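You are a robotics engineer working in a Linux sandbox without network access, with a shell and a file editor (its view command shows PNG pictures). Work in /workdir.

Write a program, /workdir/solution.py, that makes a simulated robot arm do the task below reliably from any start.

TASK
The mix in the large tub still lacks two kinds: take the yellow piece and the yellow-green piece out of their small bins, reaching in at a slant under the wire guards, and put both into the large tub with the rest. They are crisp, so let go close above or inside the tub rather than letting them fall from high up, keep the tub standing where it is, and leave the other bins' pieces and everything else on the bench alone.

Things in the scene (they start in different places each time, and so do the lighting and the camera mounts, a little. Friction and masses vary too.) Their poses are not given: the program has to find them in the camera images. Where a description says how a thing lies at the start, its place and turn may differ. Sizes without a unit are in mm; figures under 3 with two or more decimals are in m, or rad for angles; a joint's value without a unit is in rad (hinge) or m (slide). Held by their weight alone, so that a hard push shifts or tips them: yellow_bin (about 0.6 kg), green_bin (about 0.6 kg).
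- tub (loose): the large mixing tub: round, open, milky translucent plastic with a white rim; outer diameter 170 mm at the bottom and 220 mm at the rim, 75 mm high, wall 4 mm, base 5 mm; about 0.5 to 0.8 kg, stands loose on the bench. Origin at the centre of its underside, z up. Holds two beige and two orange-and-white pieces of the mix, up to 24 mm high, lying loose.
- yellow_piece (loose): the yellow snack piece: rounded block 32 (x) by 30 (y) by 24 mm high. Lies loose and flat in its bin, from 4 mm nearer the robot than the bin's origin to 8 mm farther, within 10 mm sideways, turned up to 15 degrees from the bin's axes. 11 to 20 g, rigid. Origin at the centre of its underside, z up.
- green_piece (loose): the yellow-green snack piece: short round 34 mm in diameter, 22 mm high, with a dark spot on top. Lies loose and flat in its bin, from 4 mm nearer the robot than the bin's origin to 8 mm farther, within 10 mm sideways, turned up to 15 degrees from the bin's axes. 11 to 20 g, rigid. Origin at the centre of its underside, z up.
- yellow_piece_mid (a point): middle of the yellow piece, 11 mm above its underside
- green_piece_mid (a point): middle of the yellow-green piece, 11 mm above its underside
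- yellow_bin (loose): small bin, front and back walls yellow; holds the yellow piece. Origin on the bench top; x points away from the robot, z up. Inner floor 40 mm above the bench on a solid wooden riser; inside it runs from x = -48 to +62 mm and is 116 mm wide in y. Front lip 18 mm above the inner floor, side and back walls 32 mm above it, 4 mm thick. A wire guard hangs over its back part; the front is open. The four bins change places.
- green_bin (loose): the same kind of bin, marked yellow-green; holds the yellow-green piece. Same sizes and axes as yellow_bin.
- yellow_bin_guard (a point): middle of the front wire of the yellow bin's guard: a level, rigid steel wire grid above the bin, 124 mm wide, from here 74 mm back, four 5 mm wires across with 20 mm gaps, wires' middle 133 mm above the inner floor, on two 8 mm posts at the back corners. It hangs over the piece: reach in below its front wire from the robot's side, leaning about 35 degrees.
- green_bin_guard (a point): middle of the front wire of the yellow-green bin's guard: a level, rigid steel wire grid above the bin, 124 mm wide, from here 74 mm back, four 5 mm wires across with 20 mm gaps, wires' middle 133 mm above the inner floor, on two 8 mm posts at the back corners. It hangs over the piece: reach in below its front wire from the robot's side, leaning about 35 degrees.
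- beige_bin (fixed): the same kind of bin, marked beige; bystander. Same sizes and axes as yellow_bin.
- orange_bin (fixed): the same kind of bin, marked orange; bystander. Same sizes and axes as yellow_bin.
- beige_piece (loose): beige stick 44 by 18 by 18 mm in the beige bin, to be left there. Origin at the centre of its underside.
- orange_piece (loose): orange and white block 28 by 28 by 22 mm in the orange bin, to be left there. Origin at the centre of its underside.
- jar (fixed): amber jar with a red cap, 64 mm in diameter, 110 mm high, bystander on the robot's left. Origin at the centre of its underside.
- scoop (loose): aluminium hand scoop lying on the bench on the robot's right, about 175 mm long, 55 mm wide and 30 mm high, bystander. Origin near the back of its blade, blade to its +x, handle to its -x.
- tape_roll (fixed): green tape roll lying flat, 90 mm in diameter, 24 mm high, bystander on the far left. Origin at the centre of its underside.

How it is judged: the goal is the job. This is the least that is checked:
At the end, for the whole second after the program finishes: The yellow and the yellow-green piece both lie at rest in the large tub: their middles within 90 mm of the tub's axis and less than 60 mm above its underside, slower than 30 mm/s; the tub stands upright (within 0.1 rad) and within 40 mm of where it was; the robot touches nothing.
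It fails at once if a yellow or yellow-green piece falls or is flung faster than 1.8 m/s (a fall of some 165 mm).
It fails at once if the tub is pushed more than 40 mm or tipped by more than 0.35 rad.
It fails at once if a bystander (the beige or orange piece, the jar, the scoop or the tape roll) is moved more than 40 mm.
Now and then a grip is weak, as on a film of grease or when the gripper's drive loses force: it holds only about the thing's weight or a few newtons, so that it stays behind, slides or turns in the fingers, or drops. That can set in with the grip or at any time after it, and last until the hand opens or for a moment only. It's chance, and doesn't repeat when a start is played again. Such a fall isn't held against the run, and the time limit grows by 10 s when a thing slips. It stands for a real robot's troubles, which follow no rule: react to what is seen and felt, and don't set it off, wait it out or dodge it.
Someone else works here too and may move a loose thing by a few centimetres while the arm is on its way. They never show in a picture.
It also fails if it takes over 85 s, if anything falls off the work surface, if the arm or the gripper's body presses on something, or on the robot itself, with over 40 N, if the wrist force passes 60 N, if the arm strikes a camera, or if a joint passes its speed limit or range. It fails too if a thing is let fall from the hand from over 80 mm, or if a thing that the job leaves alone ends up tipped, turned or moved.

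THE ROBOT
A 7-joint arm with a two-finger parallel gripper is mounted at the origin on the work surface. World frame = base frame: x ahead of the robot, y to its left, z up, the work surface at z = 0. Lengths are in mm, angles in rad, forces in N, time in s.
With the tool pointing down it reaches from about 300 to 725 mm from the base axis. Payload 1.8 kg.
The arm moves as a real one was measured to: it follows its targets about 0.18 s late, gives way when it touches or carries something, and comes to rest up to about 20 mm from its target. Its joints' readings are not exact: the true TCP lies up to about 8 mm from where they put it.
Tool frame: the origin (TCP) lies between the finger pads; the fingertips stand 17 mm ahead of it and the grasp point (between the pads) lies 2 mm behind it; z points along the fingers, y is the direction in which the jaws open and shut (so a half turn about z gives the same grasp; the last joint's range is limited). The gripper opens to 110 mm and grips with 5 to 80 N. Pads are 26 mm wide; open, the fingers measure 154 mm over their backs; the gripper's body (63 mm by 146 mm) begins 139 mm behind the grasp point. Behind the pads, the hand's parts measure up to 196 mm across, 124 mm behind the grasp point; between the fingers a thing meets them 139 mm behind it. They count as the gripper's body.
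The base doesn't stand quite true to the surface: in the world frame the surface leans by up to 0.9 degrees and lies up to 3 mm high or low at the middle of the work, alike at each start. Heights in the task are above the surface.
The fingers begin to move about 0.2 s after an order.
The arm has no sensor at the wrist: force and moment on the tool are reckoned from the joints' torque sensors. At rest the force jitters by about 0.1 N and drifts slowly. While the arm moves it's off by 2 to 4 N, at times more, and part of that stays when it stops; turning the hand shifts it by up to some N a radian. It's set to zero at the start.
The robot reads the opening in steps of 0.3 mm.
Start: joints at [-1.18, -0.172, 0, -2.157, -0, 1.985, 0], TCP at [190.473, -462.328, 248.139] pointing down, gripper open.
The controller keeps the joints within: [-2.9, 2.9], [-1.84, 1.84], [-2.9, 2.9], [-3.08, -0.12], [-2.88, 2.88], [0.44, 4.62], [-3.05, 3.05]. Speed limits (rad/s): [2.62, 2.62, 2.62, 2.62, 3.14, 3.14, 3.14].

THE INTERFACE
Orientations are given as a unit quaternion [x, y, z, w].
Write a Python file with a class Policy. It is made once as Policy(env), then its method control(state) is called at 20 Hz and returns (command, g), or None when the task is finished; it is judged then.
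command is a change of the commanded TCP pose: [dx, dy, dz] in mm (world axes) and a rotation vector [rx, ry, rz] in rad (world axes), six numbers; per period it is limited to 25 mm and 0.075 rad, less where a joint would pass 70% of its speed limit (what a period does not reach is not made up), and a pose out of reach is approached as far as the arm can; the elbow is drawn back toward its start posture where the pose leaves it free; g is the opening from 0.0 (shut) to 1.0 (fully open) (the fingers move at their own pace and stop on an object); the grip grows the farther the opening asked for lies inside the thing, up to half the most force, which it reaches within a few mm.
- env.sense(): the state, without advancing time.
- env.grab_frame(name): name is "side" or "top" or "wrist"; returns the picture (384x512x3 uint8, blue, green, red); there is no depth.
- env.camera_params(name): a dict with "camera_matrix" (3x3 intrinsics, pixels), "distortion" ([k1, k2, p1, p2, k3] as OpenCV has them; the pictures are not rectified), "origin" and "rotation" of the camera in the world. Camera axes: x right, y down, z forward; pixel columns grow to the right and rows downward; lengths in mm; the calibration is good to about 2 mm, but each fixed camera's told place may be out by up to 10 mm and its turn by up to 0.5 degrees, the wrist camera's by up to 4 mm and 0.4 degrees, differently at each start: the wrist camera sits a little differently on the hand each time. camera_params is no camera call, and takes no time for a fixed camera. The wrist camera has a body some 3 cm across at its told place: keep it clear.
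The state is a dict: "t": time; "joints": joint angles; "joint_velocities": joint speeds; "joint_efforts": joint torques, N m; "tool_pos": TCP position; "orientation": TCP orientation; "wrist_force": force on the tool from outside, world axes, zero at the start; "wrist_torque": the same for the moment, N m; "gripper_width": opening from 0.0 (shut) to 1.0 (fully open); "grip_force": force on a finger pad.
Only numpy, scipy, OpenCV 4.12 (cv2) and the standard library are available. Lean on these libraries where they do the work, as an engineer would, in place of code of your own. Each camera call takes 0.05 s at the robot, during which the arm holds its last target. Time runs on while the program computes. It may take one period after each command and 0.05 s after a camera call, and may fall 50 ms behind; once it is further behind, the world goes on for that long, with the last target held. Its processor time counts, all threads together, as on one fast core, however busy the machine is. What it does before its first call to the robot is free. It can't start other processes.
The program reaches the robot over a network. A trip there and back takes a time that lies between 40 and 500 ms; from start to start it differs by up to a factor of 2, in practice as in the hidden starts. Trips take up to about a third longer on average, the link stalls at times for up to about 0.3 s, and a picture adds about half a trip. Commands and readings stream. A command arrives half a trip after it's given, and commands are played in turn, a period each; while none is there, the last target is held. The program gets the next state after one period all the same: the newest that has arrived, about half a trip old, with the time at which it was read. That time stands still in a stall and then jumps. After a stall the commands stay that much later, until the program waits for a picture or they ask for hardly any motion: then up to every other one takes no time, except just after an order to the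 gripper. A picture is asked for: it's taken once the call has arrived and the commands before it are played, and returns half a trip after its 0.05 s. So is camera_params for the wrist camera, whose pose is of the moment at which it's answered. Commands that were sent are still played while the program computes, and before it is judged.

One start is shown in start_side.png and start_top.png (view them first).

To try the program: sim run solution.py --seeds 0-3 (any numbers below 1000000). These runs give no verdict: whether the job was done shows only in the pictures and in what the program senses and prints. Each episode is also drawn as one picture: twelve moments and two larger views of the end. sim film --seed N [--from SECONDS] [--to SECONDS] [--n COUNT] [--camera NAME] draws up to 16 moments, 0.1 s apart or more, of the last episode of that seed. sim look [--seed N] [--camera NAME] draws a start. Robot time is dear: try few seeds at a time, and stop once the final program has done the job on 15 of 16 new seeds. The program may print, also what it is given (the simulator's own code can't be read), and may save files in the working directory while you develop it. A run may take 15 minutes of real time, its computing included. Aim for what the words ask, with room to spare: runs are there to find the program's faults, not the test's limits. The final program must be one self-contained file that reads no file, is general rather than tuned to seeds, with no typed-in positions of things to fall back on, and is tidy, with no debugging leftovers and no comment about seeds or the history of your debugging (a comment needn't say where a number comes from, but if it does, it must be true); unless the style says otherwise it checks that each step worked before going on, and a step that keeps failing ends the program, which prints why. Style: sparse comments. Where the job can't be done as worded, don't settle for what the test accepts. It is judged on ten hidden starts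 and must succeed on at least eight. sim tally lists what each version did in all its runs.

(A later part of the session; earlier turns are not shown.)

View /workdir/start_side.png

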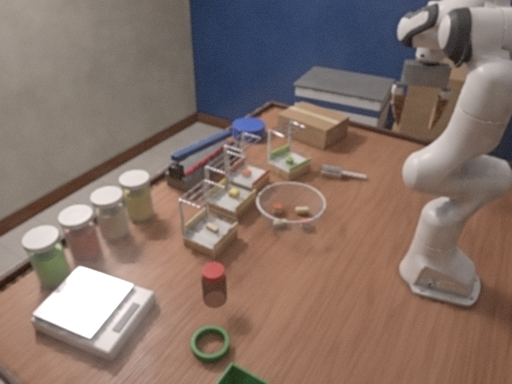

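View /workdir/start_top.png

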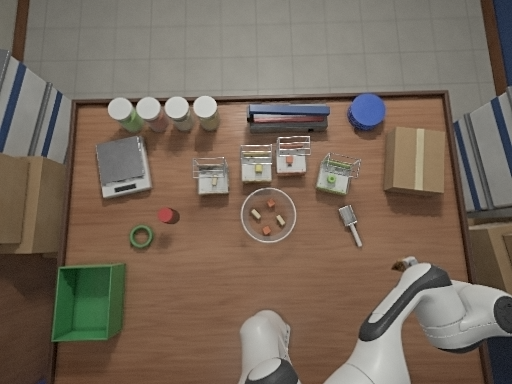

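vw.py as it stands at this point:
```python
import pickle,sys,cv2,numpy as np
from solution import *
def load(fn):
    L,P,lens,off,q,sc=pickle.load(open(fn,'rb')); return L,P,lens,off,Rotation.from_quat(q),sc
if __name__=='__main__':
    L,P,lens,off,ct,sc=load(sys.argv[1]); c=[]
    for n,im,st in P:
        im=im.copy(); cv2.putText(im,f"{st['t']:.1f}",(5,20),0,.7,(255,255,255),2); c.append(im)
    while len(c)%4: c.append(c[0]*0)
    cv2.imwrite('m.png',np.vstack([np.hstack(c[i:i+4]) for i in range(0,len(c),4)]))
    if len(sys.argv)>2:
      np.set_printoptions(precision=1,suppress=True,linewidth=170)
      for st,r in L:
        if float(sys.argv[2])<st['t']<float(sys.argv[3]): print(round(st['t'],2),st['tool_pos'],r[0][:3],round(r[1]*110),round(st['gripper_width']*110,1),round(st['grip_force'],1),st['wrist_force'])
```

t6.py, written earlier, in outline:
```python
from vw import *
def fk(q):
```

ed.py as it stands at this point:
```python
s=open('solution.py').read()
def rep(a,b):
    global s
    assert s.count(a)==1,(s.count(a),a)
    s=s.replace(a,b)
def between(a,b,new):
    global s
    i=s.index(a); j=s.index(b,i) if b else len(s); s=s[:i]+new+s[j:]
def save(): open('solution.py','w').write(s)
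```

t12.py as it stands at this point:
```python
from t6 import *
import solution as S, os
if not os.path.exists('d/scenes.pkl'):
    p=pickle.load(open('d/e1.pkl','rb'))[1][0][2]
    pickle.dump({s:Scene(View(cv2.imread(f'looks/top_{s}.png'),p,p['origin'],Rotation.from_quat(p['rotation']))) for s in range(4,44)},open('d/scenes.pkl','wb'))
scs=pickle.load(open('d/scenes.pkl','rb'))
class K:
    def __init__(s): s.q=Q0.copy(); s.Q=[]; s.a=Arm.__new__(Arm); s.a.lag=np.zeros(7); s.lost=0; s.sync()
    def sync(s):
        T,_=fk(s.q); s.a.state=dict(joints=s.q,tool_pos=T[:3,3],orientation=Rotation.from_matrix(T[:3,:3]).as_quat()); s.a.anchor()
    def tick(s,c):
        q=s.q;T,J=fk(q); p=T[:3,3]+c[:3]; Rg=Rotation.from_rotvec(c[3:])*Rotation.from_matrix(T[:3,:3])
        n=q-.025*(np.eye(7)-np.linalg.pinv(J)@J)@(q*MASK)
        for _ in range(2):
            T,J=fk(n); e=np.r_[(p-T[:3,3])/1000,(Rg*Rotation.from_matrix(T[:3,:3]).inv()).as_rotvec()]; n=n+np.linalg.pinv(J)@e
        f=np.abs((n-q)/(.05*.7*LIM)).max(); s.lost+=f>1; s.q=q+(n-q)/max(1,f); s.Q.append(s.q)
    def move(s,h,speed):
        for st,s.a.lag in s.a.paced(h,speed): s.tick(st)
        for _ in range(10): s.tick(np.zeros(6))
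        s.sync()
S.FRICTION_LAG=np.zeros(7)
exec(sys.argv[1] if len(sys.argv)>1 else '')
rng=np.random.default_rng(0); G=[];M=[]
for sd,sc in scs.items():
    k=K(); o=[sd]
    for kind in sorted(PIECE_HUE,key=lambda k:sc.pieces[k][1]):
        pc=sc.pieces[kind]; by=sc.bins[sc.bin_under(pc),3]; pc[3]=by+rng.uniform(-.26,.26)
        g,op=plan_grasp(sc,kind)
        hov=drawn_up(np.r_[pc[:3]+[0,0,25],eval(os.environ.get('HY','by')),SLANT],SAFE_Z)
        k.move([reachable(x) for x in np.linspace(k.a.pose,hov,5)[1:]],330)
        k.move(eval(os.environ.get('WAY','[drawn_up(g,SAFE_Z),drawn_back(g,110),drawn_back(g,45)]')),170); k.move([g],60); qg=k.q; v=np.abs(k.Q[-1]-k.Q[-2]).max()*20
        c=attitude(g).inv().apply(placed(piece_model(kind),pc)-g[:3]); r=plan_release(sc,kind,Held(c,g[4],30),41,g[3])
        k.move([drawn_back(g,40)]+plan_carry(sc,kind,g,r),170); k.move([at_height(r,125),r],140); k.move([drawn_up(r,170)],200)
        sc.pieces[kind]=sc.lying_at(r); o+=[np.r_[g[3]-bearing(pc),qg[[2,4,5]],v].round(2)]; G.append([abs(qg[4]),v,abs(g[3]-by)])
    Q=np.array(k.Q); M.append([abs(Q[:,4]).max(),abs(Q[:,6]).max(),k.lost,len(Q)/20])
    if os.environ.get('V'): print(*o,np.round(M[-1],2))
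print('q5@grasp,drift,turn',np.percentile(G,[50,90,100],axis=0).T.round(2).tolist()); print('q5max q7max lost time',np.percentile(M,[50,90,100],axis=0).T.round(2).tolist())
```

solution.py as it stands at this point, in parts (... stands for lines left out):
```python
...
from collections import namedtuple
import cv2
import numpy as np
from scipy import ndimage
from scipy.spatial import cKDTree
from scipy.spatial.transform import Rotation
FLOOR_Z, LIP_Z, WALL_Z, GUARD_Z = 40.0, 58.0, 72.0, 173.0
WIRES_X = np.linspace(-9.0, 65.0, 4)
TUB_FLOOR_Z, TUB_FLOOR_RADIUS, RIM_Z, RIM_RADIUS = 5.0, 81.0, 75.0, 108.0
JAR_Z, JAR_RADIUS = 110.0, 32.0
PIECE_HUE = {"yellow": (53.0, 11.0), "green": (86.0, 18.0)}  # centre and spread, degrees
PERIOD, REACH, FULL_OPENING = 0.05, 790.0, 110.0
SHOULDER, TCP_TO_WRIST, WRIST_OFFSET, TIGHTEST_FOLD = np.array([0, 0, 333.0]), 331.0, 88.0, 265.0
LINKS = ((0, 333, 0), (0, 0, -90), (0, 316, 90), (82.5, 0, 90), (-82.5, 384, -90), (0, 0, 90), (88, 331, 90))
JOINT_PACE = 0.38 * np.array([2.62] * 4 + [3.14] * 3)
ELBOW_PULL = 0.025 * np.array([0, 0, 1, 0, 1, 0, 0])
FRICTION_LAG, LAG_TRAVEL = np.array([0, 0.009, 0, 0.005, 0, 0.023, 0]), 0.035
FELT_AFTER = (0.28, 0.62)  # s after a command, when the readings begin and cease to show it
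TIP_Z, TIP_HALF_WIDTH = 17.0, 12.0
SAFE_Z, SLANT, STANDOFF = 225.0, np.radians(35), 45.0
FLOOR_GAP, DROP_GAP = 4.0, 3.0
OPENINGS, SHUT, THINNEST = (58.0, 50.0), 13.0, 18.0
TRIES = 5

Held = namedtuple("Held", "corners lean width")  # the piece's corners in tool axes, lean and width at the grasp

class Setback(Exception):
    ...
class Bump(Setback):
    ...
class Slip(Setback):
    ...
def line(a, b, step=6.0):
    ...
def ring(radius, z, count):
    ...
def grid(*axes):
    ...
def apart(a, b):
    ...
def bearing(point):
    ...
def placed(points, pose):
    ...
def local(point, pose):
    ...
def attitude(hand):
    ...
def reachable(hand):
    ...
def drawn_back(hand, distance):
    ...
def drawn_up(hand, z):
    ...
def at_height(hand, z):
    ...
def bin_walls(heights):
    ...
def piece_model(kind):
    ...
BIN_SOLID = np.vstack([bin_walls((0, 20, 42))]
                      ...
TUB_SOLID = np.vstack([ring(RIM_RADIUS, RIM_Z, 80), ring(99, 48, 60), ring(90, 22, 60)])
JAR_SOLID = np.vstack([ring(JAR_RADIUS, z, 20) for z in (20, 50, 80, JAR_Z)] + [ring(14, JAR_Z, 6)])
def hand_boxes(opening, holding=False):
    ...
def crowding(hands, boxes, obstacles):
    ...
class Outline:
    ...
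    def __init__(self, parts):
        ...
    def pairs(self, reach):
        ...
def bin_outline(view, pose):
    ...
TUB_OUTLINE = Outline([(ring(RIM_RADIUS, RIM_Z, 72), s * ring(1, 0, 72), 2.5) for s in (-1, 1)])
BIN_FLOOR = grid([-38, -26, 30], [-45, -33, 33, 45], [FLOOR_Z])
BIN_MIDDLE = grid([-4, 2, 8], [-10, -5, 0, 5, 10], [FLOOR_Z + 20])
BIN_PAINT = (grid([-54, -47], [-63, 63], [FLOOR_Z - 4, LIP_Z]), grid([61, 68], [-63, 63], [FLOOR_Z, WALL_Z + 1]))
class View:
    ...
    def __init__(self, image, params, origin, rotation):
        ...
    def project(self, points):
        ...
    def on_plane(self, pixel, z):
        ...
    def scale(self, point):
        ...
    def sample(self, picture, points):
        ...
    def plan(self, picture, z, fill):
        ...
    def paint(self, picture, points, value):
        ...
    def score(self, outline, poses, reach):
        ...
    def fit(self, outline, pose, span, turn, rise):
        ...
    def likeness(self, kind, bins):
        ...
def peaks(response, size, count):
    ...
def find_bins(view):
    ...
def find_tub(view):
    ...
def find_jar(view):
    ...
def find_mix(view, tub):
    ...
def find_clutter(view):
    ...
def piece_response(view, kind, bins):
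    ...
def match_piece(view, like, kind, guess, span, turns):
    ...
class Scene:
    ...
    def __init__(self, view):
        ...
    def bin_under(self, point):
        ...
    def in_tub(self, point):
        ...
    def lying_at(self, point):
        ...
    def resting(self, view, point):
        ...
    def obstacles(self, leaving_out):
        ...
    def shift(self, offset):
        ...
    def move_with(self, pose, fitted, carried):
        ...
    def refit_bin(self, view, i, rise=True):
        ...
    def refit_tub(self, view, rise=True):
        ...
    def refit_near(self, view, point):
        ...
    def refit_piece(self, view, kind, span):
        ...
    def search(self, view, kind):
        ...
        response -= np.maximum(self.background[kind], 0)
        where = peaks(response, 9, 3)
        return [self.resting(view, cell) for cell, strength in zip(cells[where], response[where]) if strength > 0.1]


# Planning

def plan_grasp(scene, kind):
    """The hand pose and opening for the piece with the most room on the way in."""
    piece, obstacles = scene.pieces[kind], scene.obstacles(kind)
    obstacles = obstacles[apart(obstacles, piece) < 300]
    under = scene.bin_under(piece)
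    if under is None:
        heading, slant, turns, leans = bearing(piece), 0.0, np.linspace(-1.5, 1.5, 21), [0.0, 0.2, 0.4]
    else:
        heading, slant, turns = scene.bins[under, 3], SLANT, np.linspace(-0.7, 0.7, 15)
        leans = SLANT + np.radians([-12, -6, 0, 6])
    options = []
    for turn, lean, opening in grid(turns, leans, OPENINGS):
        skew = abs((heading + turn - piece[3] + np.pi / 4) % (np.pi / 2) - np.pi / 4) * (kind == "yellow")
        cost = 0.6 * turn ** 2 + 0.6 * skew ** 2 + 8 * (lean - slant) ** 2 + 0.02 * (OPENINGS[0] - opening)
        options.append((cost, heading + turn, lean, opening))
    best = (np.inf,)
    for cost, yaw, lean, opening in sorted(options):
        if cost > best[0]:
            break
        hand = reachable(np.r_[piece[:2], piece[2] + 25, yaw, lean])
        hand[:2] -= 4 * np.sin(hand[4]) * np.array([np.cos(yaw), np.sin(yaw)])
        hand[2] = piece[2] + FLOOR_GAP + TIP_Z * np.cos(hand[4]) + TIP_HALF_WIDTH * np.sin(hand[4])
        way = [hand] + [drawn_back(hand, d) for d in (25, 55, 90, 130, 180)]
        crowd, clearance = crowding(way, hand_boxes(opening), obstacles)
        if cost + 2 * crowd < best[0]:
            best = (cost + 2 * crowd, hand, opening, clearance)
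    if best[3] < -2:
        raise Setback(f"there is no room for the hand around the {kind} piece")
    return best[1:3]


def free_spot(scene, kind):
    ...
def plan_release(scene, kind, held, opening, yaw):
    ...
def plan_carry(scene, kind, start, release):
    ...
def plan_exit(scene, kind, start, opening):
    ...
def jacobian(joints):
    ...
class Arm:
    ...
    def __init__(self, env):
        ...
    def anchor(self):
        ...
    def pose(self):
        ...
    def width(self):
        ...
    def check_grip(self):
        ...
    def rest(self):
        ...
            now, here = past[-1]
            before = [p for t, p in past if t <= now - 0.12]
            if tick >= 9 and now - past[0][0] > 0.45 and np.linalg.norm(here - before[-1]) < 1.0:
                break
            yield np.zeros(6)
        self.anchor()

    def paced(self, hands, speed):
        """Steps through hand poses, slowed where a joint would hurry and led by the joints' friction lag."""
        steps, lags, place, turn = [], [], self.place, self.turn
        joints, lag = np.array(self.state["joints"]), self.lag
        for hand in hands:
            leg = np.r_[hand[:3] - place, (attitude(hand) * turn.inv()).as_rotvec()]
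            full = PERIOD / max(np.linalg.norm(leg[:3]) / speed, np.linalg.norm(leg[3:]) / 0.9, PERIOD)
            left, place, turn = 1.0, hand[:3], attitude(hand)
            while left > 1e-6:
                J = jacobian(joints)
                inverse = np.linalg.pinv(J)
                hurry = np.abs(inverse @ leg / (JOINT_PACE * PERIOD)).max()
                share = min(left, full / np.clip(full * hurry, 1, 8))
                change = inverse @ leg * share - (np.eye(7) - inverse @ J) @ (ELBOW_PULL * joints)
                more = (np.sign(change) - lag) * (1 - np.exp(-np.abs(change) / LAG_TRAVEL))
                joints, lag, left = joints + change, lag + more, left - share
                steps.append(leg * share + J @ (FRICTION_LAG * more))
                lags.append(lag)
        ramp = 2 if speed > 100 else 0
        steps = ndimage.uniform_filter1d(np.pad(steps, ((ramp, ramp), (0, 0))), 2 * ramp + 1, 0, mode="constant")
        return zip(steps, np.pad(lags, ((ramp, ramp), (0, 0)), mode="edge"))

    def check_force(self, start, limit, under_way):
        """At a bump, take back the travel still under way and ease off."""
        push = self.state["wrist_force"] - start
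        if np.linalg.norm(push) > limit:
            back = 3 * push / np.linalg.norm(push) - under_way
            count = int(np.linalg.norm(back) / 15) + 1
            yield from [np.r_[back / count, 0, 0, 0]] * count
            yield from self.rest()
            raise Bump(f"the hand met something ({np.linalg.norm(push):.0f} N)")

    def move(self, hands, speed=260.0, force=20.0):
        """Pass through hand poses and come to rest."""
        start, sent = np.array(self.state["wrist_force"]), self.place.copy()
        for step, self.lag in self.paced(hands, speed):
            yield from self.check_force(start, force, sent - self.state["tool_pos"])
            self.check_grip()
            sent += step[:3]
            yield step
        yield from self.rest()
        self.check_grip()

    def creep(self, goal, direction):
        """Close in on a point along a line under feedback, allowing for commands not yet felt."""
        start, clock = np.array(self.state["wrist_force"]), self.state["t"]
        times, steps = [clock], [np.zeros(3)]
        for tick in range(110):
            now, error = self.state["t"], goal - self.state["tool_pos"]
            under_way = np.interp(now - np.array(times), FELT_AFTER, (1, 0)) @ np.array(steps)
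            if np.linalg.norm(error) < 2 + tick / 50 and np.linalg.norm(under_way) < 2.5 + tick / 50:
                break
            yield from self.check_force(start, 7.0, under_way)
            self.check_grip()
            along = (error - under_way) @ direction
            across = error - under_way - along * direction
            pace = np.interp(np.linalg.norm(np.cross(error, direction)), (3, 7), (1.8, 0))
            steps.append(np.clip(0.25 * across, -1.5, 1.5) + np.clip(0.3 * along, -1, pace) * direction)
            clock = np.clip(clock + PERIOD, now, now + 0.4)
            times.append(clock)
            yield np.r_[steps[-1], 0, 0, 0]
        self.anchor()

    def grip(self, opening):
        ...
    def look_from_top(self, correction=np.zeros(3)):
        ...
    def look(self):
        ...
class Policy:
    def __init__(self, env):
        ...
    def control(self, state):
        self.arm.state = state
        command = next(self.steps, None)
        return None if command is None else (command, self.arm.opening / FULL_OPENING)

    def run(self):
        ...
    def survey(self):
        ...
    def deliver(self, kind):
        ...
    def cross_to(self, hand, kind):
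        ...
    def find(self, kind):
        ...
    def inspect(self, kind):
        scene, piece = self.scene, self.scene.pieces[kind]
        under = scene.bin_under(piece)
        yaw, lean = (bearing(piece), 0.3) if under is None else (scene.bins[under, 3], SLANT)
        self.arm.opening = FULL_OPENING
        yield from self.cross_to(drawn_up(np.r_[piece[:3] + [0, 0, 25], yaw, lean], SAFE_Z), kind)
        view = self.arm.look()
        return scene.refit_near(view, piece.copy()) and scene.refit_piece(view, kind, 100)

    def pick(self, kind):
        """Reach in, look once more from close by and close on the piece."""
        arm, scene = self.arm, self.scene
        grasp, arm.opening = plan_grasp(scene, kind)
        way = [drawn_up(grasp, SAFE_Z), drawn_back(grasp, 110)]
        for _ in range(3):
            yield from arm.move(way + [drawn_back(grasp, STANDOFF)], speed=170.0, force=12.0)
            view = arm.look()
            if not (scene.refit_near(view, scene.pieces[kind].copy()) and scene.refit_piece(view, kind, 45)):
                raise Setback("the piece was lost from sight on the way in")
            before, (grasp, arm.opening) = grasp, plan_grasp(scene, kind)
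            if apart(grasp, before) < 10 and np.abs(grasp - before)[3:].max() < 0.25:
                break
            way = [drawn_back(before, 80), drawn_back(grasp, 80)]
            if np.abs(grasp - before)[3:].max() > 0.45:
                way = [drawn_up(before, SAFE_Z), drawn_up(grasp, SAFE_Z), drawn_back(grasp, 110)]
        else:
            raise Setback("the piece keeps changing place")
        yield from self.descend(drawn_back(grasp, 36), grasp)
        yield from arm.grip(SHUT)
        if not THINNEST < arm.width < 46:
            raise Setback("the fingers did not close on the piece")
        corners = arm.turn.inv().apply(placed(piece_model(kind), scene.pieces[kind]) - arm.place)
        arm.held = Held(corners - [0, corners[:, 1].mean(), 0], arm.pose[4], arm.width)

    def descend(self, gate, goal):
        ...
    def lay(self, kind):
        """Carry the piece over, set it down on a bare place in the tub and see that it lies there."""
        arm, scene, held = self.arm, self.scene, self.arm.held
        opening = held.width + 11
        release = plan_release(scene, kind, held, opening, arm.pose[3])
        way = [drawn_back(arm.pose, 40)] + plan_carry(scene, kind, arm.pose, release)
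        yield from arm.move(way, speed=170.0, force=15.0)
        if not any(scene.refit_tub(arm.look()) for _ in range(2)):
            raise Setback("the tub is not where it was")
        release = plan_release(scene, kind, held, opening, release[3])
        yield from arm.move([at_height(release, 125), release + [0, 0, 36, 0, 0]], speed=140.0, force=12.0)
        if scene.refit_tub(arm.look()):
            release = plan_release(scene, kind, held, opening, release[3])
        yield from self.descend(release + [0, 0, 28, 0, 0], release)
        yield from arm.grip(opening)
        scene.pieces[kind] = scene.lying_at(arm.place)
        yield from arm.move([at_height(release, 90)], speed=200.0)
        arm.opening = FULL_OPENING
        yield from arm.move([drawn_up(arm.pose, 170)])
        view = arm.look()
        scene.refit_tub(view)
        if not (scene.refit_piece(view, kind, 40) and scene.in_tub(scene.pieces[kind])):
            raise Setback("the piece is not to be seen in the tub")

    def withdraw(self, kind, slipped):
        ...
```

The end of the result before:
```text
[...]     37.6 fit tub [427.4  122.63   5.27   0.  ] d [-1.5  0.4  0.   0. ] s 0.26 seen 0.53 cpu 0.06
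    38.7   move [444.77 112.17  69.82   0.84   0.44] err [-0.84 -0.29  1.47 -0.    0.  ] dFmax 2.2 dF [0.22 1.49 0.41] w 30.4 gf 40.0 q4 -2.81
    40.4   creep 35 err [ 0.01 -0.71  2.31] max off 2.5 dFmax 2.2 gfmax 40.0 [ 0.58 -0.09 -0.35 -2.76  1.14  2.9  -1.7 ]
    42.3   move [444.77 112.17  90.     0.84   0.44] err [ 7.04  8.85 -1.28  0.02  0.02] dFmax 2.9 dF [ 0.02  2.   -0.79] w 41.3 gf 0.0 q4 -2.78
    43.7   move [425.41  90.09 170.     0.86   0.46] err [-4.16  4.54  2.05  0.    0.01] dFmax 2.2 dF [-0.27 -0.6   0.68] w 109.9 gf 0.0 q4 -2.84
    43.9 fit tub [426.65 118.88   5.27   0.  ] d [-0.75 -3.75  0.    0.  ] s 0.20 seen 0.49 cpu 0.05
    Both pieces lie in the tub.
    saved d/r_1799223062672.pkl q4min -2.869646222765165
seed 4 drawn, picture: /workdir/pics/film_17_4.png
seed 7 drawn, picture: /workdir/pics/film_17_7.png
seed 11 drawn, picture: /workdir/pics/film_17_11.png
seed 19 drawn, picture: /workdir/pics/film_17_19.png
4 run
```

```bash
cd /workdir; cat > t14.py <<'E'
from vw import *
np.set_printoptions(precision=1,suppress=True,linewidth=190)
for fn in sys.argv[1:]:
    L,*_=load(fn); L=L[:-1]
    for i in range(1,len(L)):
        if L[i][1][1]<.13 and L[i-1][1][1]>.13:
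            p0=L[i][0]['tool_pos']; Rt=Rotation.from_quat(L[i][0]['orientation']); o=[]
            for d in (10,25,45,70):
                for l in L[i:]:
                    e=Rt.inv().apply(l[0]['tool_pos']-p0)
                    if -e[2]>d: o.append(e[:2]); break
            print(fn[-10:],*o)
E
python3 t14.py $(ls d/r_*.pkl | tail -9)
cat > x_lim.py <<'E'
def _run(s):
    a=s.arm
    for b,d in ((-1.15,-.15),):
        g=np.r_[635*np.cos(b),635*np.sin(b),65,b+d,SLANT]
        yield from a.move([drawn_up(g,SAFE_Z)]); print(a.state['joints'])
        yield from a.move([drawn_back(g,110),drawn_back(g,55)],speed=170); print(a.state['joints'])
        yield from s.descend(drawn_back(g,36),g)
        yield from a.move([drawn_back(g,40),drawn_up(g,140)],speed=170); print(a.state['joints'])
        yield from a.move([drawn_up(g,SAFE_Z)]); print(a.state['joints'])
    print(np.abs([l[0]['joints'] for l in _L]).max(0))
_P.run=_run
E
python3 mkdbg.py x_lim.py; sim run dbg.py --seeds 11
```

```text
241089.pkl [8.1 3.4] [15.6  5.3] [18.9  4.1] [19.7  2.7]
241089.pkl [1.8 9.3] [-0.7  9.6] [-4.3  9.6] [-5.9  6.1]
248018.pkl [11.7  2.9] [16.   0.5] [18.7 -2. ] [18.6 -1.8]
248018.pkl [5.5 1.3] [7.9 2.9] [9.6 4.7] [9.5 5.4]
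257919.pkl [ 3.7 -1.6] [ 5.  -3.2] [ 5.7 -4.2] [ 5.3 -5. ]
257919.pkl [5.  7.2] [3.8 8.2] [2.4 9.2] [ 0. 10.]
633771.pkl [ 0.6 12. ] [ 2.1 15.6] [ 4.3 17. ] [ 6.6 17.3]
633771.pkl [8.5 0.6] [10.6  0.3] [12.1  0. ] [12.9 -1.6]
635437.pkl [4.5 1.4] [6.2 2.6] [7.4 3.4] [6.6 3.6]
635437.pkl [ 8.4 -4.7] [14.6 -3.9] [17.3 -1.6] [16.1  4.4]
013170.pkl [11.1 -3.7] [14.3 -2.5] [16.4 -0.6] [14.7  0.4]
013170.pkl [10.  -6.6] [14.6 -6.7] [17.3 -4.5] [15.4  0.8]
038361.pkl [-0.9  6.9] [0.5 8.2] [3.9 7.4] [5.  4.7]
038361.pkl [6.2 0.4] [8.5 1.2] [10.3  1.9] [11.4  0.5]
062672.pkl [3.  9.9] [ 5.9 13.4] [ 9.7 15.8] [11.2 13.3]
062672.pkl [5.9 4.1] [8.8 6. ] [8.7 4.7] [3.6 6.9]
066848.pkl [5.6 5.2] [5.9 4.7] [5.1 4.1] [2.3 6.1]
066848.pkl [10.2 -0.4] [17.2 -2.2] [20.1 -3.3] [20.3 -1.3]
seed 11: stopped at 10.40 s: the program stopped with an error, or used up its computing time (10.4 s)
  peaks (forces smoothed over 0.04 s; joint_speed as a share of its limit): {'wrist_N': 1.32, 'joint_speed': 0.53}
  printed:
    Traceback (most recent call last):
      File "/workdir/dbg.py", line 887, in control
        r=super().control(st); _L.append((st,r))
      File "/workdir/dbg.py", line 708, in control
        command = next(self.steps, None)
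      File "/workdir/dbg.py", line 899, in _run
        yield from s.descend(drawn_back(g,36),g)
      File "/workdir/dbg.py", line 807, in descend
        raise Setback("the hand was stopped short")
    program.Setback: the hand was stopped short
    1.8   move [ 229.42 -471.65  225.     -1.3     0.61] err [ 6.23 -6.29 -2.76  0.01  0.01] dFmax 3.6 dF [-1.17  1.78  1.09] w 109.9 gf 0.0 q4 -2.79
    [-1.28 -0.45  0.2  -2.79 -0.16  2.95  0.36]
    4.8   move [ 250.95 -549.21  110.05   -1.3     0.61] err [-0.83  5.03  6.35 -0.02 -0.  ] dFmax 2.6 dF [ 1.67 -0.52  0.17] w 109.9 gf 0.0 q4 -2.63
    [-2.88 -0.17  1.76 -2.63 -0.21  3.26  0.46]
    10.3   creep 110 err [-6.32 33.85 45.92] max off 3.5 dFmax 1.9 gfmax 0.0 [-2.88 -0.24  1.86 -2.62  0.15  3.27  0.23]
seed 11 drawn, picture: /workdir/pics/film_18_11.png
1 run
```

```bash
cd /workdir; cat > t15.py <<'E'
from t6 import *
from scipy.optimize import nnls
for fn in sys.argv[1:]:
    L,*_=load(fn); q,sc=simq(L,.025); M=np.array([l[0]['joints'] for l in L[:-1]]); o=[]
    for j in range(7):
        c=np.diff(q[:,j]); v=np.diff(M[:,j]); X=np.stack([np.r_[np.zeros(k),c][:len(v)] for k in range(20)],1); h=nnls(X,v)[0]; o.append(h@np.arange(20)/h.sum()*.05)
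    print(fn[-10:],np.array(o),'rms',np.sqrt(((q[:-7]-M[7:])**2).mean(0)).round(2),abs(M[:,0]).max().round(2),abs(q[:,0]).max().round(2))
E
OMP_NUM_THREADS=1 python3 t15.py $(ls d/r_*.pkl | tail -9)
sed -i 's/M.append(\[abs(Q\[:,4\]).max(),abs(Q\[:,6\]).max(),/M.append([abs(Q[:,0]).max(),abs(Q[:,2]).max(),abs(Q[:,4]).max(),abs(Q[:,6]).max(),/; s/q5max q7max/q1 q3 q5 q7/' t12.py; echo "print('flips',(np.array(M)[:,1]>1.6).sum(),'q1>2.7',(np.array(M)[:,0]>2.7).sum())" >> t12.py
export OMP_NUM_THREADS=1
python3 t12.py > a1 &
HY='bearing(pc)' WAY='[drawn_up(np.r_[g[:3],bearing(g),g[4]],SAFE_Z),drawn_back(np.r_[g[:3],bearing(g),g[4]],70),drawn_back(g,55)]' python3 t12.py > a2 &
HY='bearing(pc)' WAY='[drawn_up(np.r_[g[:3],bearing(g),g[4]],SAFE_Z),drawn_back(np.r_[g[:3],bearing(g),g[4]],120),drawn_back(g,55)]' python3 t12.py > a3 &
WAY='[np.r_[drawn_up(g,SAFE_Z)[:4],.3],np.r_[drawn_back(g,100)[:4],.4],drawn_back(g,55)]' python3 t12.py > a4 & wait; tail a1 a2 a3 a4
```

```text
241089.pkl [0.375 0.451 0.384 0.457 0.375 0.393 0.379] rms [0.07 0.03 0.07 0.02 0.06 0.02 0.06] 1.59 1.62
248018.pkl [0.353 0.42  0.364 0.4   0.334 0.355 0.341] rms [0.07 0.03 0.07 0.02 0.05 0.02 0.04] 1.18 1.18
257919.pkl [0.416 0.478 0.419 0.483 0.423 0.43  0.435] rms [0.04 0.03 0.04 0.02 0.04 0.03 0.06] 1.93 1.95
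633771.pkl [0.402 0.447 0.495 0.413 0.472 0.398 0.365] rms [0.39 0.17 0.43 0.06 0.42 0.15 0.3 ] 1.18 1.43
635437.pkl [0.363 0.431 0.357 0.438 0.332 0.371 0.356] rms [0.04 0.04 0.04 0.03 0.03 0.03 0.04] 1.18 1.18
013170.pkl [0.345 0.428 0.323 0.426 0.317 0.37  0.315] rms [0.03 0.03 0.03 0.02 0.02 0.02 0.03] 1.18 1.18
038361.pkl [0.398 0.44  0.444 0.417 0.478 0.385 0.39 ] rms [0.37 0.16 0.4  0.06 0.41 0.14 0.3 ] 1.18 1.4
062672.pkl [0.345 0.47  0.347 0.475 0.368 0.398 0.382] rms [0.16 0.04 0.17 0.03 0.06 0.02 0.05] 2.68 2.7
066848.pkl [0.411 0.503 0.411 0.491 0.418 0.432 0.419] rms [0.05 0.05 0.06 0.03 0.07 0.03 0.07] 2.08 2.1
==> a1 <==
q5@grasp,drift,turn [[1.21, 1.61, 1.89], [0.1, 0.15, 0.26], [0.1, 0.2, 0.3]]
q1 q3 q5 q7 lost time [[1.59, 2.42, 2.82], [1.86, 2.41, 2.62], [1.45, 1.77, 1.89], [1.71, 1.91, 2.06], [0.0, 0.0, 18.0], [24.7, 27.36, 29.85]]
flips 23 q1>2.7 1

==> a2 <==
q5@grasp,drift,turn [[0.27, 1.59, 1.97], [0.07, 0.18, 0.26], [0.1, 0.2, 0.3]]
q1 q3 q5 q7 lost time [[2.63, 2.88, 3.07], [2.39, 2.52, 2.88], [1.31, 1.77, 3.14], [1.52, 1.94, 3.32], [3.0, 18.1, 36.0], [25.38, 27.98, 29.05]]
flips 39 q1>2.7 14

==> a3 <==
q5@grasp,drift,turn [[0.68, 1.53, 1.94], [0.1, 0.17, 0.25], [0.1, 0.2, 0.3]]
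q1 q3 q5 q7 lost time [[1.61, 2.49, 2.91], [1.81, 2.43, 2.63], [1.39, 1.67, 3.45], [1.67, 1.91, 3.85], [0.0, 0.1, 23.0], [25.18, 28.08, 29.15]]
flips 23 q1>2.7 2

==> a4 <==
q5@grasp,drift,turn [[1.21, 1.79, 1.97], [0.09, 0.16, 0.27], [0.1, 0.2, 0.3]]
q1 q3 q5 q7 lost time [[1.18, 2.0, 2.55], [0.92, 2.13, 2.3], [1.47, 1.93, 1.99], [1.79, 2.04, 2.14], [0.0, 2.0, 3.0], [25.0, 26.36, 28.65]]
flips 10 q1>2.7 0
```

```bash
cd /workdir; export OMP_NUM_THREADS=1
python3 t12.py 'S.JOINT_PACE=S.JOINT_PACE*[.3,1,.3,1,1,1,1]' > a1 &
WAY='[np.r_[drawn_up(g,SAFE_Z)[:4],.15],np.r_[drawn_back(g,100)[:4],.3],drawn_back(g,55)]' V=1 python3 t12.py > a2 &
WAY='[np.r_[drawn_up(g,SAFE_Z)[:4],.3],np.r_[drawn_back(g,100)[:4],.3],np.r_[drawn_back(g,65)[:4],.4],drawn_back(g,55)]' python3 t12.py > a3 &
python3 t12.py 'S.SLANT=SLANT=np.radians(30)' > a4 & wait; tail -n3 a1 a2 a3 a4; head -40 a2
```

```text
==> a1 <==
q5@grasp,drift,turn [[1.15, 1.57, 1.89], [0.1, 0.15, 0.27], [0.1, 0.2, 0.3]]
q1 q3 q5 q7 lost time [[1.56, 2.47, 2.89], [1.86, 2.53, 2.6], [1.4, 1.63, 1.89], [1.7, 1.92, 2.06], [0.0, 0.0, 5.0], [33.8, 44.05, 49.9]]
flips 23 q1>2.7 2

==> a2 <==
q5@grasp,drift,turn [[1.12, 1.86, 1.97], [0.09, 0.2, 0.25], [0.1, 0.2, 0.3]]
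q1 q3 q5 q7 lost time [[1.18, 1.95, 2.54], [0.99, 1.9, 2.59], [1.56, 1.94, 2.0], [1.82, 2.0, 2.1], [0.0, 1.1, 5.0], [25.4, 26.72, 29.15]]
flips 9 q1>2.7 0

==> a3 <==
q5@grasp,drift,turn [[1.07, 1.87, 1.98], [0.08, 0.2, 0.27], [0.1, 0.2, 0.3]]
q1 q3 q5 q7 lost time [[1.18, 1.95, 3.09], [1.05, 1.9, 2.86], [1.55, 1.95, 2.01], [1.83, 2.0, 2.1], [0.0, 0.1, 14.0], [25.17, 26.62, 28.85]]
flips 10 q1>2.7 1

==> a4 <==
q5@grasp,drift,turn [[0.78, 1.35, 1.63], [0.1, 0.15, 0.22], [0.1, 0.2, 0.3]]
q1 q3 q5 q7 lost time [[1.18, 1.35, 2.08], [0.65, 1.79, 2.35], [1.17, 1.47, 1.64], [1.51, 1.89, 2.07], [0.0, 0.0, 0.0], [22.7, 25.0, 25.85]]
flips 5 q1>2.7 0
4 [ 0.27 -0.53  1.94  3.    0.12] [ 0.08 -0.04  0.18  2.89  0.04] [ 1.18  0.84  1.94  2.08  0.   25.2 ]
5 [-0.36 -0.   -1.78  2.91  0.03] [-0.64 -0.21 -1.09  2.78  0.07] [ 1.18  0.79  1.78  2.1   0.   26.45]
6 [0.51 0.37 1.   2.93 0.07] [-0.15 -0.51 -0.94  3.29  0.23] [ 1.18  0.74  1.12  1.54  0.   24.65]
7 [-0.26 -0.33 -1.06  3.13  0.12] [-0.4  -0.31 -1.05  3.01  0.09] [ 1.18  0.41  1.13  2.06  0.   24.45]
8 [ 0.27 -0.01  1.73  3.03  0.01] [-0.   -0.03 -0.09  3.34  0.03] [ 1.18  0.49  1.73  1.88  0.   24.5 ]
9 [0.57 0.33 1.02 2.86 0.06] [-0.14  2.09 -0.59  3.46  0.08] [ 1.98  2.11  1.04  1.62  0.   24.75]
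10 [0.18 0.65 0.97 3.3  0.24] [-0.22  0.06 -1.65  3.06  0.05] [ 1.18  1.08  1.65  1.74  0.   27.75]
11 [-0.05  0.15 -1.93  3.18  0.1 ] [-0.2  -0.15 -1.59  3.13  0.02] [ 1.18  0.84  1.95  1.84  2.   28.15]
12 [0.22 0.78 0.52 3.43 0.19] [-0.32  0.87 -1.73  2.82  0.25] [ 2.45  2.59  1.75  1.85  0.   26.65]
13 [0.25 0.53 1.13 3.2  0.13] [-0.44  0.08 -1.36  2.87  0.12] [ 1.18  1.07  1.39  1.73  0.   26.55]
14 [ 0.01  0.02 -0.05  3.33  0.01] [-0.25 -0.36 -1.12  3.15  0.11] [ 1.18  0.71  1.38  1.72  0.   26.35]
15 [0.15 0.15 1.77 3.17 0.08] [-0.33 -0.   -1.56  2.99  0.05] [ 1.34  1.29  1.77  1.82  0.   25.85]
16 [-0.06 -0.3  -0.4   3.34  0.13] [-0.06 -0.28 -0.3   3.33  0.1 ] [ 1.28  1.06  0.72  1.3   0.   25.5 ]
17 [0.3  0.26 1.45 3.07 0.03] [-0.4   0.32 -1.61  2.88  0.11] [ 1.18  1.24  1.62  1.89  0.   25.45]
18 [0.27 0.5  0.61 3.18 0.13] [-0.09  0.03 -0.16  2.84  0.03] [ 1.18  0.84  0.83  1.11  0.   24.6 ]
19 [ 0.44 -0.09  1.58  2.89  0.05] [-0.07 -0.   -1.86  3.2   0.12] [ 1.18  0.51  1.88  1.93  0.   26.1 ]
20 [0.47 0.2  1.32 2.91 0.05] [-0.39 -0.16 -1.28  2.97  0.09] [ 1.18  1.3   1.33  1.75  0.   25.4 ]
21 [0.2  0.59 1.15 3.26 0.2 ] [-0.33  0.2  -1.69  2.95  0.07] [ 1.57  1.66  1.69  1.9   0.   25.65]
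22 [ 0.25 -0.46  1.97  3.02  0.09] [-0.09 -0.47 -0.71  3.34  0.21] [ 1.18  0.7   1.97  2.08  0.   23.85]
23 [0.27 0.55 0.73 3.2  0.15] [-0.04 -0.1  -0.25  3.25  0.07] [ 1.18  0.71  0.99  1.9   0.   24.85]
24 [-0.26  1.86 -0.37  3.43  0.06] [-0.22 -0.04 -1.7   3.08  0.  ] [ 1.73  1.87  1.7   1.82  0.   27.4 ]
25 [0.38 0.41 1.08 3.05 0.08] [0.16 0.52 1.12 3.28 0.22] [ 1.72  1.6   1.24  1.49  0.   26.2 ]
26 [-0.11 -0.02 -1.76  3.17  0.04] [-0.45 -0.22 -1.2   2.94  0.08] [ 1.18  0.61  1.76  1.94  0.   25.7 ]
27 [0.08 0.63 0.79 3.39 0.24] [-0.14  0.53 -1.94  3.04  0.07] [ 1.18  1.12  1.94  1.88  0.   24.65]
28 [0.23 0.28 1.55 3.14 0.  ] [-0.19  1.79 -0.35  3.49  0.06] [ 1.53  1.8   1.55  1.71  0.   25.15]
29 [ 0.13 -1.86  0.42  3.52  0.09] [-0.45 -0.08 -1.37  2.91  0.07] [ 1.94  1.88  1.38  1.75  0.   26.  ]
30 [0.09 0.34 0.27 3.33 0.1 ] [-0.25 -0.22 -1.31  3.11  0.1 ] [ 1.18  1.2   1.34  1.51  0.   24.8 ]
31 [-0.07  2.24 -0.63  3.48  0.15] [-0.28 -0.3  -1.18  3.1   0.1 ] [ 2.09  2.3   1.56  1.9   5.   29.15]
32 [0.48 0.18 1.33 2.91 0.05] [-0.14  0.46 -1.91  3.06  0.06] [ 1.18  1.26  1.91  1.85  0.   25.4 ]
33 [-0.23 -0.33 -1.16  3.16  0.11] [-0.14 -0.47 -1.02  3.28  0.23] [ 1.18  0.82  1.22  1.46  0.   26.1 ]
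34 [0.21 0.51 0.52 3.24 0.14] [-0.05 -0.15 -0.18  3.27  0.06] [ 1.67  1.79  0.8   1.16  0.   24.65]
35 [-0.12  0.15 -1.86  3.12  0.02] [-0.29 -0.41 -1.07  3.13  0.1 ] [ 1.18  0.42  1.87  1.83  0.   24.65]
36 [0.45 0.19 1.34 2.93 0.05] [0.23 0.49 0.45 3.23 0.12] [ 1.18  1.03  1.35  1.99  0.   24.35]
37 [0.19 0.4  1.52 3.2  0.01] [-0.07 -0.34 -0.38  3.34  0.13] [ 1.18  0.96  1.52  1.66  0.   24.5 ]
38 [0.62 0.17 1.2  2.78 0.05] [-0.02 -0.18 -0.24  3.37  0.08] [ 1.18  0.69  1.2   1.8   2.   23.15]
39 [0.16 0.64 1.02 3.31 0.25] [0.05 0.3  0.25 3.38 0.09] [ 2.54  2.11  1.21  1.79  1.   24.3 ]
40 [ 0.05 -0.05  1.95  3.2   0.16] [-0.44  0.15 -1.5   2.87  0.1 ] [ 1.18  0.62  2.    1.93  2.   25.95]
41 [-0.16 -0.17 -1.57  3.17  0.03] [-0.34 -0.33 -1.01  3.06  0.09] [ 1.18  0.55  1.57  1.63  0.   24.75]
42 [ 0.09 -0.12  1.97  3.15  0.1 ] [-0.23  0.15 -1.79  3.04  0.03] [ 1.18  0.64  1.99  1.93  0.   25.75]
43 [0.27 0.49 0.54 3.18 0.12] [-0.19 -0.34 -0.82  3.19  0.17] [ 1.18  0.7   1.    1.17  0.   23.6 ]
```

```bash
cd /workdir; python3 - <<'E'
from ed import *
between('    def paced(self','    def check_force','''    def rehearse(self, hands, speed):
        """Yield (step, joints, lag) through hand poses, slowed where a joint would hurry and led by friction lag."""
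        place, turn, joints, lag = self.place, self.turn, np.array(self.state["joints"]), self.lag
        for hand, pace in zip(hands, np.broadcast_to(speed, len(hands))):
            leg = np.r_[hand[:3] - place, (attitude(hand) * turn.inv()).as_rotvec()]
            full = PERIOD / max(np.linalg.norm(leg[:3]) / pace, np.linalg.norm(leg[3:]) / 0.9, PERIOD)
            left, place, turn = 1.0, hand[:3], attitude(hand)
            while left > 1e-6:
                J = jacobian(joints)
                inverse = np.linalg.pinv(J)
                hurry = np.abs(inverse @ leg / (JOINT_PACE * PERIOD)).max()
                share = min(left, full / np.clip(full * hurry, 1, 8))
                change = inverse @ leg * share - (np.eye(7) - inverse @ J) @ (ELBOW_PULL * joints)
                more = (np.sign(change) - lag) * (1 - np.exp(-np.abs(change) / LAG_TRAVEL))
                joints, lag, left = joints + change, lag + more, left - share
                yield leg * share + J @ (FRICTION_LAG * more), joints, lag

    def winding(self, hands):
        """Cost of how far joints 1 and 3 would wind up; near the singular posture they can run to their stops."""
        joints = np.array([q for _, q, _ in self.rehearse(hands, [170] * (len(hands) - 2) + [25, 80])])
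        return max(0.0, np.abs(joints[:, [0, 2]]).max() - 1.2) ** 2

''')
between('    def move(self','            yield from self.check_force','''    def move(self, hands, speed=260.0, force=20.0):
        """Pass through hand poses, at one speed or one for each leg, and come to rest."""
        steps, _, lags = zip(*self.rehearse(hands, speed))
        steps = ndimage.uniform_filter1d(np.pad(steps, ((2, 2), (0, 0))), 5, 0, mode="constant")
        start, sent = np.array(self.state["wrist_force"]), self.place.copy()
        for step, self.lag in zip(steps, np.pad(lags, ((2, 2), (0, 0)), mode="edge")):
''')
rep("225.0, np.radians(35), 45.0","225.0, np.radians(33), 55.0")
rep("np.radians([-12, -6, 0, 6])","np.radians([-10, -5, 0, 5])")
rep('''def plan_grasp(scene, kind):
    """The hand pose and opening for the piece with the most room on the way in."""
''','''def way_in(grasp, start):
    """Poses down the hand's axis to the stand-off; from a different attitude low down, backing out first."""
    turn = np.abs(grasp - start)[3:].max()
    if start[2] > SAFE_Z - 25:
        way = [drawn_up(grasp, SAFE_Z), drawn_back(grasp, 110)]
    elif turn > 0.45:
        way = [drawn_up(start, SAFE_Z), drawn_up(grasp, SAFE_Z), drawn_back(grasp, 110)]
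    elif turn > 0.25 or apart(drawn_back(grasp, STANDOFF), start) > 22:
        way = [drawn_back(start, 35), drawn_back(grasp, STANDOFF + 35)]
    else:
        way = []
    return way + [drawn_back(grasp, STANDOFF)]


def plan_grasp(scene, kind, arm):
    """The hand pose and opening for the piece with the most room on the way in."""
''')
rep('''    options = []
    for turn, lean, opening in grid''','''    options, start = [], arm.pose
    for turn, lean, opening in grid''')
rep('''        options.append((cost, heading + turn, lean, opening))
    best = (np.inf,)
    for cost, yaw, lean, opening in sorted(options):
        if cost > best[0]:
            break
''','''        if start[2] < SAFE_Z - 25:
            cost += 3 * (heading + turn - start[3]) ** 2 + 12 * (lean - start[4]) ** 2
        options.append((cost, heading + turn, lean, opening))
    best, rehearsals = (np.inf,), 0
    for cost, yaw, lean, opening in sorted(options):
        if cost > best[0] or rehearsals > 20:
            break
''')
rep('''        if cost + 2 * crowd < best[0]:
            best = (cost + 2 * crowd, hand, opening, clearance)
''','''        cost += 2 * crowd + 100 * (clearance < -2)
        if cost < min(best[0], 100):
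            cost += arm.winding(way_in(hand, start) + [hand, drawn_back(hand, 100)])
            rehearsals += 1
        if cost < best[0]:
            best = (cost, hand, opening)
''')
rep('''    if best[3] < -2:
''','''    if best[0] >= 100:
''')
rep("return best[1:3]","return best[1:]")
between('''        grasp, arm.opening = plan_grasp(scene, kind)
''','''        else:
            raise Setback("the piece keeps''','''        grasp, arm.opening = plan_grasp(scene, kind, arm)
        for _ in range(3):
            yield from arm.move(way_in(grasp, arm.pose), speed=170.0, force=12.0)
            view = arm.look()
            if not (scene.refit_near(view, scene.pieces[kind].copy()) and scene.refit_piece(view, kind, 45)):
                raise Setback("the piece was lost from sight on the way in")
            grasp, arm.opening = plan_grasp(scene, kind, arm)
            if len(way_in(grasp, arm.pose)) == 1:
                break
''')
rep("drawn_back(grasp, 36), grasp","drawn_back(grasp, 45), grasp")
rep("yield from arm.move(way, speed=170.0, force=15.0)","yield from arm.move(way, speed=(55.0, 100.0, 190.0), force=15.0)")
rep("SLANT)\n        self.arm.opening","SLANT - 0.05)\n        self.arm.opening")
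save()
s=open('t12.py').read()
s=s.replace("for st,s.a.lag in s.a.paced(h,speed): s.tick(st)","for st,_,s.a.lag in list(s.a.rehearse(h,speed)): s.tick(st)").replace("        g,op=plan_grasp(sc,kind)\n","").replace("SLANT],SAFE_Z)","SLANT-.05],SAFE_Z)")
i=s.index("        k.move(eval(os.environ.get('WAY'"); j=s.index("qg=k.q")
s=s[:i]+"        t0=time.process_time(); g,op=plan_grasp(sc,kind,k.a); t0=time.process_time()-t0; k.move(way_in(g,k.a.pose),170); g1=g; g,op=plan_grasp(sc,kind,k.a); k.move([g],30); "+s[j:]
s=s.replace("import solution as S, os","import solution as S, os, time").replace("n=q-.025*","n=q-KP*").replace("S.FRICTION_LAG=","KP=.025;S.FRICTION_LAG=").replace("qg[[2,4,5]],v]","g[3]-by,np.degrees(g[4]),g[3]-g1[3],qg[2],t0]").replace("plan_carry(sc,kind,g,r),170)","plan_carry(sc,kind,g,r),(55,100,190))")
open('t12.py','w').write(s)
E
export OMP_NUM_THREADS=1; V=1 python3 t12.py > a1 & python3 t12.py 'KP=.018' >a2 & python3 t12.py 'KP=.035' >a3 & wait; cat a1 a2 a3
```

```text
4 [ 0.47  0.2  33.    0.   -0.63  0.35] [ 0.18  0.1  28.    0.    0.1   0.65] [ 1.17  0.91  1.54  1.91  0.   26.  ]
5 [-0.16 -0.1  33.    0.   -0.07  0.95] [-0.64 -0.2  33.    0.    0.05  0.16] [ 1.17  0.79  1.19  1.69  0.   25.5 ]
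6 [ 0.51  0.   33.    0.    0.3   0.08] [-0.15 -0.1  33.    0.   -0.2   0.26] [ 1.17  0.55  1.1   1.43  0.   23.8 ]
7 [-0.16 -0.1  33.    0.   -0.16  1.09] [-0.4  -0.2  33.    0.   -0.17  0.32] [ 1.17  0.58  1.07  1.99  0.   23.75]
8 [ 0.27 -0.1  33.    0.   -0.08  0.16] [-0.    0.1  33.    0.   -0.01  0.08] [ 1.17  0.44  1.55  1.68  0.   23.3 ]
9 [ 0.57  0.1  33.    0.    0.27  0.08] [-0.04  0.1  28.    0.    2.93  0.28] [ 2.72  2.94  0.96  1.53  0.   24.35]
10 [ 0.18  0.3  33.    0.    0.33  0.38] [-0.12  0.1  33.    0.    0.14  0.27] [ 1.17  1.04  1.49  1.44  0.   27.3 ]
11 [-0.05  0.1  33.    0.   -0.01  0.09] [-0.2  -0.1  33.    0.    0.09  0.19] [ 1.17  0.8   1.55  1.47  0.   27.05]
12 [ 0.22  0.1  38.    0.    0.21  0.94] [-0.32  0.   28.    0.    0.34  0.54] [ 1.16  1.02  1.55  1.92  0.   24.8 ]
13 [ 0.25  0.   33.    0.    0.35  0.16] [-0.24  0.2  33.    0.    0.16  0.42] [ 1.16  1.24  1.36  1.71  0.   25.8 ]
14 [ 0.01 -0.1  33.    0.    0.02  0.08] [-0.35  0.1  33.    0.   -0.1   0.18] [ 1.16  0.68  1.35  1.7   0.   25.  ]
15 [ 0.15  0.2  33.    0.    0.12  0.27] [-0.33  0.   33.    0.    0.22  0.08] [ 1.17  0.88  1.45  1.64  0.   24.4 ]
16 [-0.06 -0.1  33.    0.   -0.2   0.15] [-0.06 -0.1  33.    0.   -0.21  0.16] [ 1.16  0.44  0.83  1.18  0.   23.8 ]
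17 [ 0.3   0.3  38.    0.   -0.31  0.47] [-0.3   0.1  28.    0.    0.33  0.64] [ 1.17  1.28  1.78  1.93  0.   25.3 ]
18 [ 0.27  0.   33.    0.    0.36  0.1 ] [-0.09  0.   23.    0.    0.02  1.21] [ 1.16  0.48  0.82  1.05  0.   24.35]
19 [ 0.34  0.2  33.    0.   -0.33  0.8 ] [-0.07 -0.1  33.    0.   -0.3   0.17] [ 1.17  0.8   1.58  1.78  0.   25.4 ]
20 [ 0.47  0.   33.    0.    0.15  0.08] [-0.39  0.   33.    0.   -0.    0.13] [ 1.17  1.31  1.22  1.62  0.   24.3 ]
21 [ 0.2  -0.1  33.    0.    0.36  0.17] [-0.33  0.   28.    0.    0.17  0.46] [ 1.58  1.62  1.13  1.35  0.   23.65]
22 [ 0.25  0.1  28.    0.   -0.23  0.46] [-0.09  0.   33.    0.   -0.28  0.07] [ 1.17  0.39  1.26  1.95  0.   22.35]
23 [ 0.27  0.2  33.    0.    0.35  0.25] [-0.04  0.1  33.    0.   -0.05  0.16] [ 1.16  0.5   0.96  1.85  0.   24.1 ]
24 [-0.16  0.   28.    0.    0.55  0.58] [-0.22  0.   33.    0.    0.15  0.09] [ 1.17  0.96  1.52  1.58  0.   24.55]
25 [ 0.38  0.1  33.    0.    0.29  0.16] [ 0.16  0.   33.    0.    0.24  0.08] [ 1.61  1.36  1.1   1.99  0.   25.35]
26 [-0.11  0.1  33.    0.    0.08  0.61] [-0.45  0.   33.    0.   -0.1   0.08] [ 1.17  0.91  1.47  1.85  0.   24.7 ]
27 [ 0.08  0.   33.    0.    0.39  0.08] [-0.14  0.   28.    0.    0.03  0.49] [ 1.17  0.95  1.    1.85  0.   22.9 ]
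28 [ 0.23  0.   33.    0.    0.22  0.08] [ 0.01  0.3  33.    0.1   0.54  0.25] [ 1.16  0.84  1.31  1.44  0.   23.2 ]
29 [ 0.13  0.1  28.    0.   -0.22  0.47] [-0.45  0.   33.    0.    0.05  0.08] [ 1.56  1.36  1.29  1.64  0.   23.4 ]
30 [ 0.09  0.   33.    0.    0.27  0.08] [-0.25  0.1  33.    0.   -0.09  0.7 ] [ 1.17  0.58  1.18  1.33  0.   23.8 ]
31 [-0.07  0.2  38.    0.    0.25  0.67] [-0.28  0.1  33.    0.   -0.03  0.17] [ 1.68  1.65  1.19  1.36  1.   25.95]
32 [ 0.48  0.   33.    0.    0.13  0.08] [-0.14  0.   28.    0.    0.09  0.68] [ 1.17  0.68  1.22  1.64  0.   22.2 ]
33 [-0.23 -0.1  33.    0.   -0.06  0.09] [-0.24  0.1  33.    0.   -0.08  0.15] [ 1.17  0.73  1.21  1.52  0.   25.05]
34 [ 0.21  0.2  33.    0.    0.35  0.28] [-0.05  0.   33.    0.   -0.1   0.08] [ 1.23  1.17  1.45  1.75  0.   23.9 ]
35 [-0.12 -0.1  33.    0.   -0.19  0.88] [-0.29 -0.2  33.    0.   -0.22  0.29] [ 1.17  0.51  1.55  1.56  0.   23.25]
36 [ 0.45  0.1  33.    0.    0.12  0.25] [ 0.23  0.1  33.    0.    0.34  0.17] [ 1.17  0.5   1.23  1.93  0.   23.35]
37 [ 0.19 -0.1  33.    0.    0.33  0.08] [-0.07  0.   33.    0.   -0.25  0.08] [ 1.16  0.61  1.2   1.33  0.   22.9 ]
38 [ 0.62  0.2  33.    0.    0.12  0.28] [-0.02 -0.1  33.    0.   -0.13  0.16] [ 1.17  0.86  1.14  1.9   0.   23.25]
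39 [ 0.16  0.   33.    0.    0.39  0.08] [ 0.05  0.   33.    0.    0.24  0.17] [ 1.16  0.58  1.05  1.77  0.   22.15]
40 [ 0.05  0.   33.    0.    0.44  0.08] [-0.24  0.   28.    0.    0.14  1.26] [ 1.17  0.86  1.02  1.41  0.   24.3 ]
41 [-0.16  0.   33.    0.    0.05  0.09] [-0.34 -0.1  33.    0.   -0.17  0.17] [ 1.17  0.89  1.37  1.38  0.   24.25]
42 [ 0.09  0.   33.    0.    0.01  0.08] [-0.23  0.   28.    0.    0.05  0.73] [ 1.17  0.51  1.66  1.59  0.   23.5 ]
43 [ 0.27  0.   33.    0.    0.36  0.14] [-0.19  0.   33.    0.   -0.17  0.08] [ 1.16  0.53  1.01  1.12  0.   22.65]
q5@grasp,drift,turn [[1.03, 1.51, 1.78], [0.11, 0.16, 0.21], [0.1, 0.2, 0.3]]
q1 q3 q5 q7 lost time [[1.17, 1.56, 2.72], [0.82, 1.36, 2.94], [1.23, 1.55, 1.78], [1.64, 1.93, 1.99], [0.0, 0.0, 1.0], [24.18, 25.82, 27.3]]
flips 3 q1>2.7 1
q5@grasp,drift,turn [[1.06, 1.55, 1.8], [0.09, 0.13, 0.16], [0.1, 0.2, 0.3]]
q1 q3 q5 q7 lost time [[1.17, 1.69, 2.73], [0.93, 1.72, 2.94], [1.29, 1.58, 1.8], [1.65, 1.92, 1.99], [0.0, 0.0, 3.0], [24.22, 25.69, 28.0]]
flips 6 q1>2.7 1
q5@grasp,drift,turn [[0.93, 1.44, 1.78], [0.14, 0.22, 0.33], [0.1, 0.2, 0.3]]
q1 q3 q5 q7 lost time [[1.17, 1.35, 2.72], [0.73, 1.29, 2.94], [1.24, 1.54, 1.78], [1.63, 1.93, 1.99], [0.0, 0.0, 2.0], [24.12, 25.55, 27.1]]
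flips 3 q1>2.7 1
```

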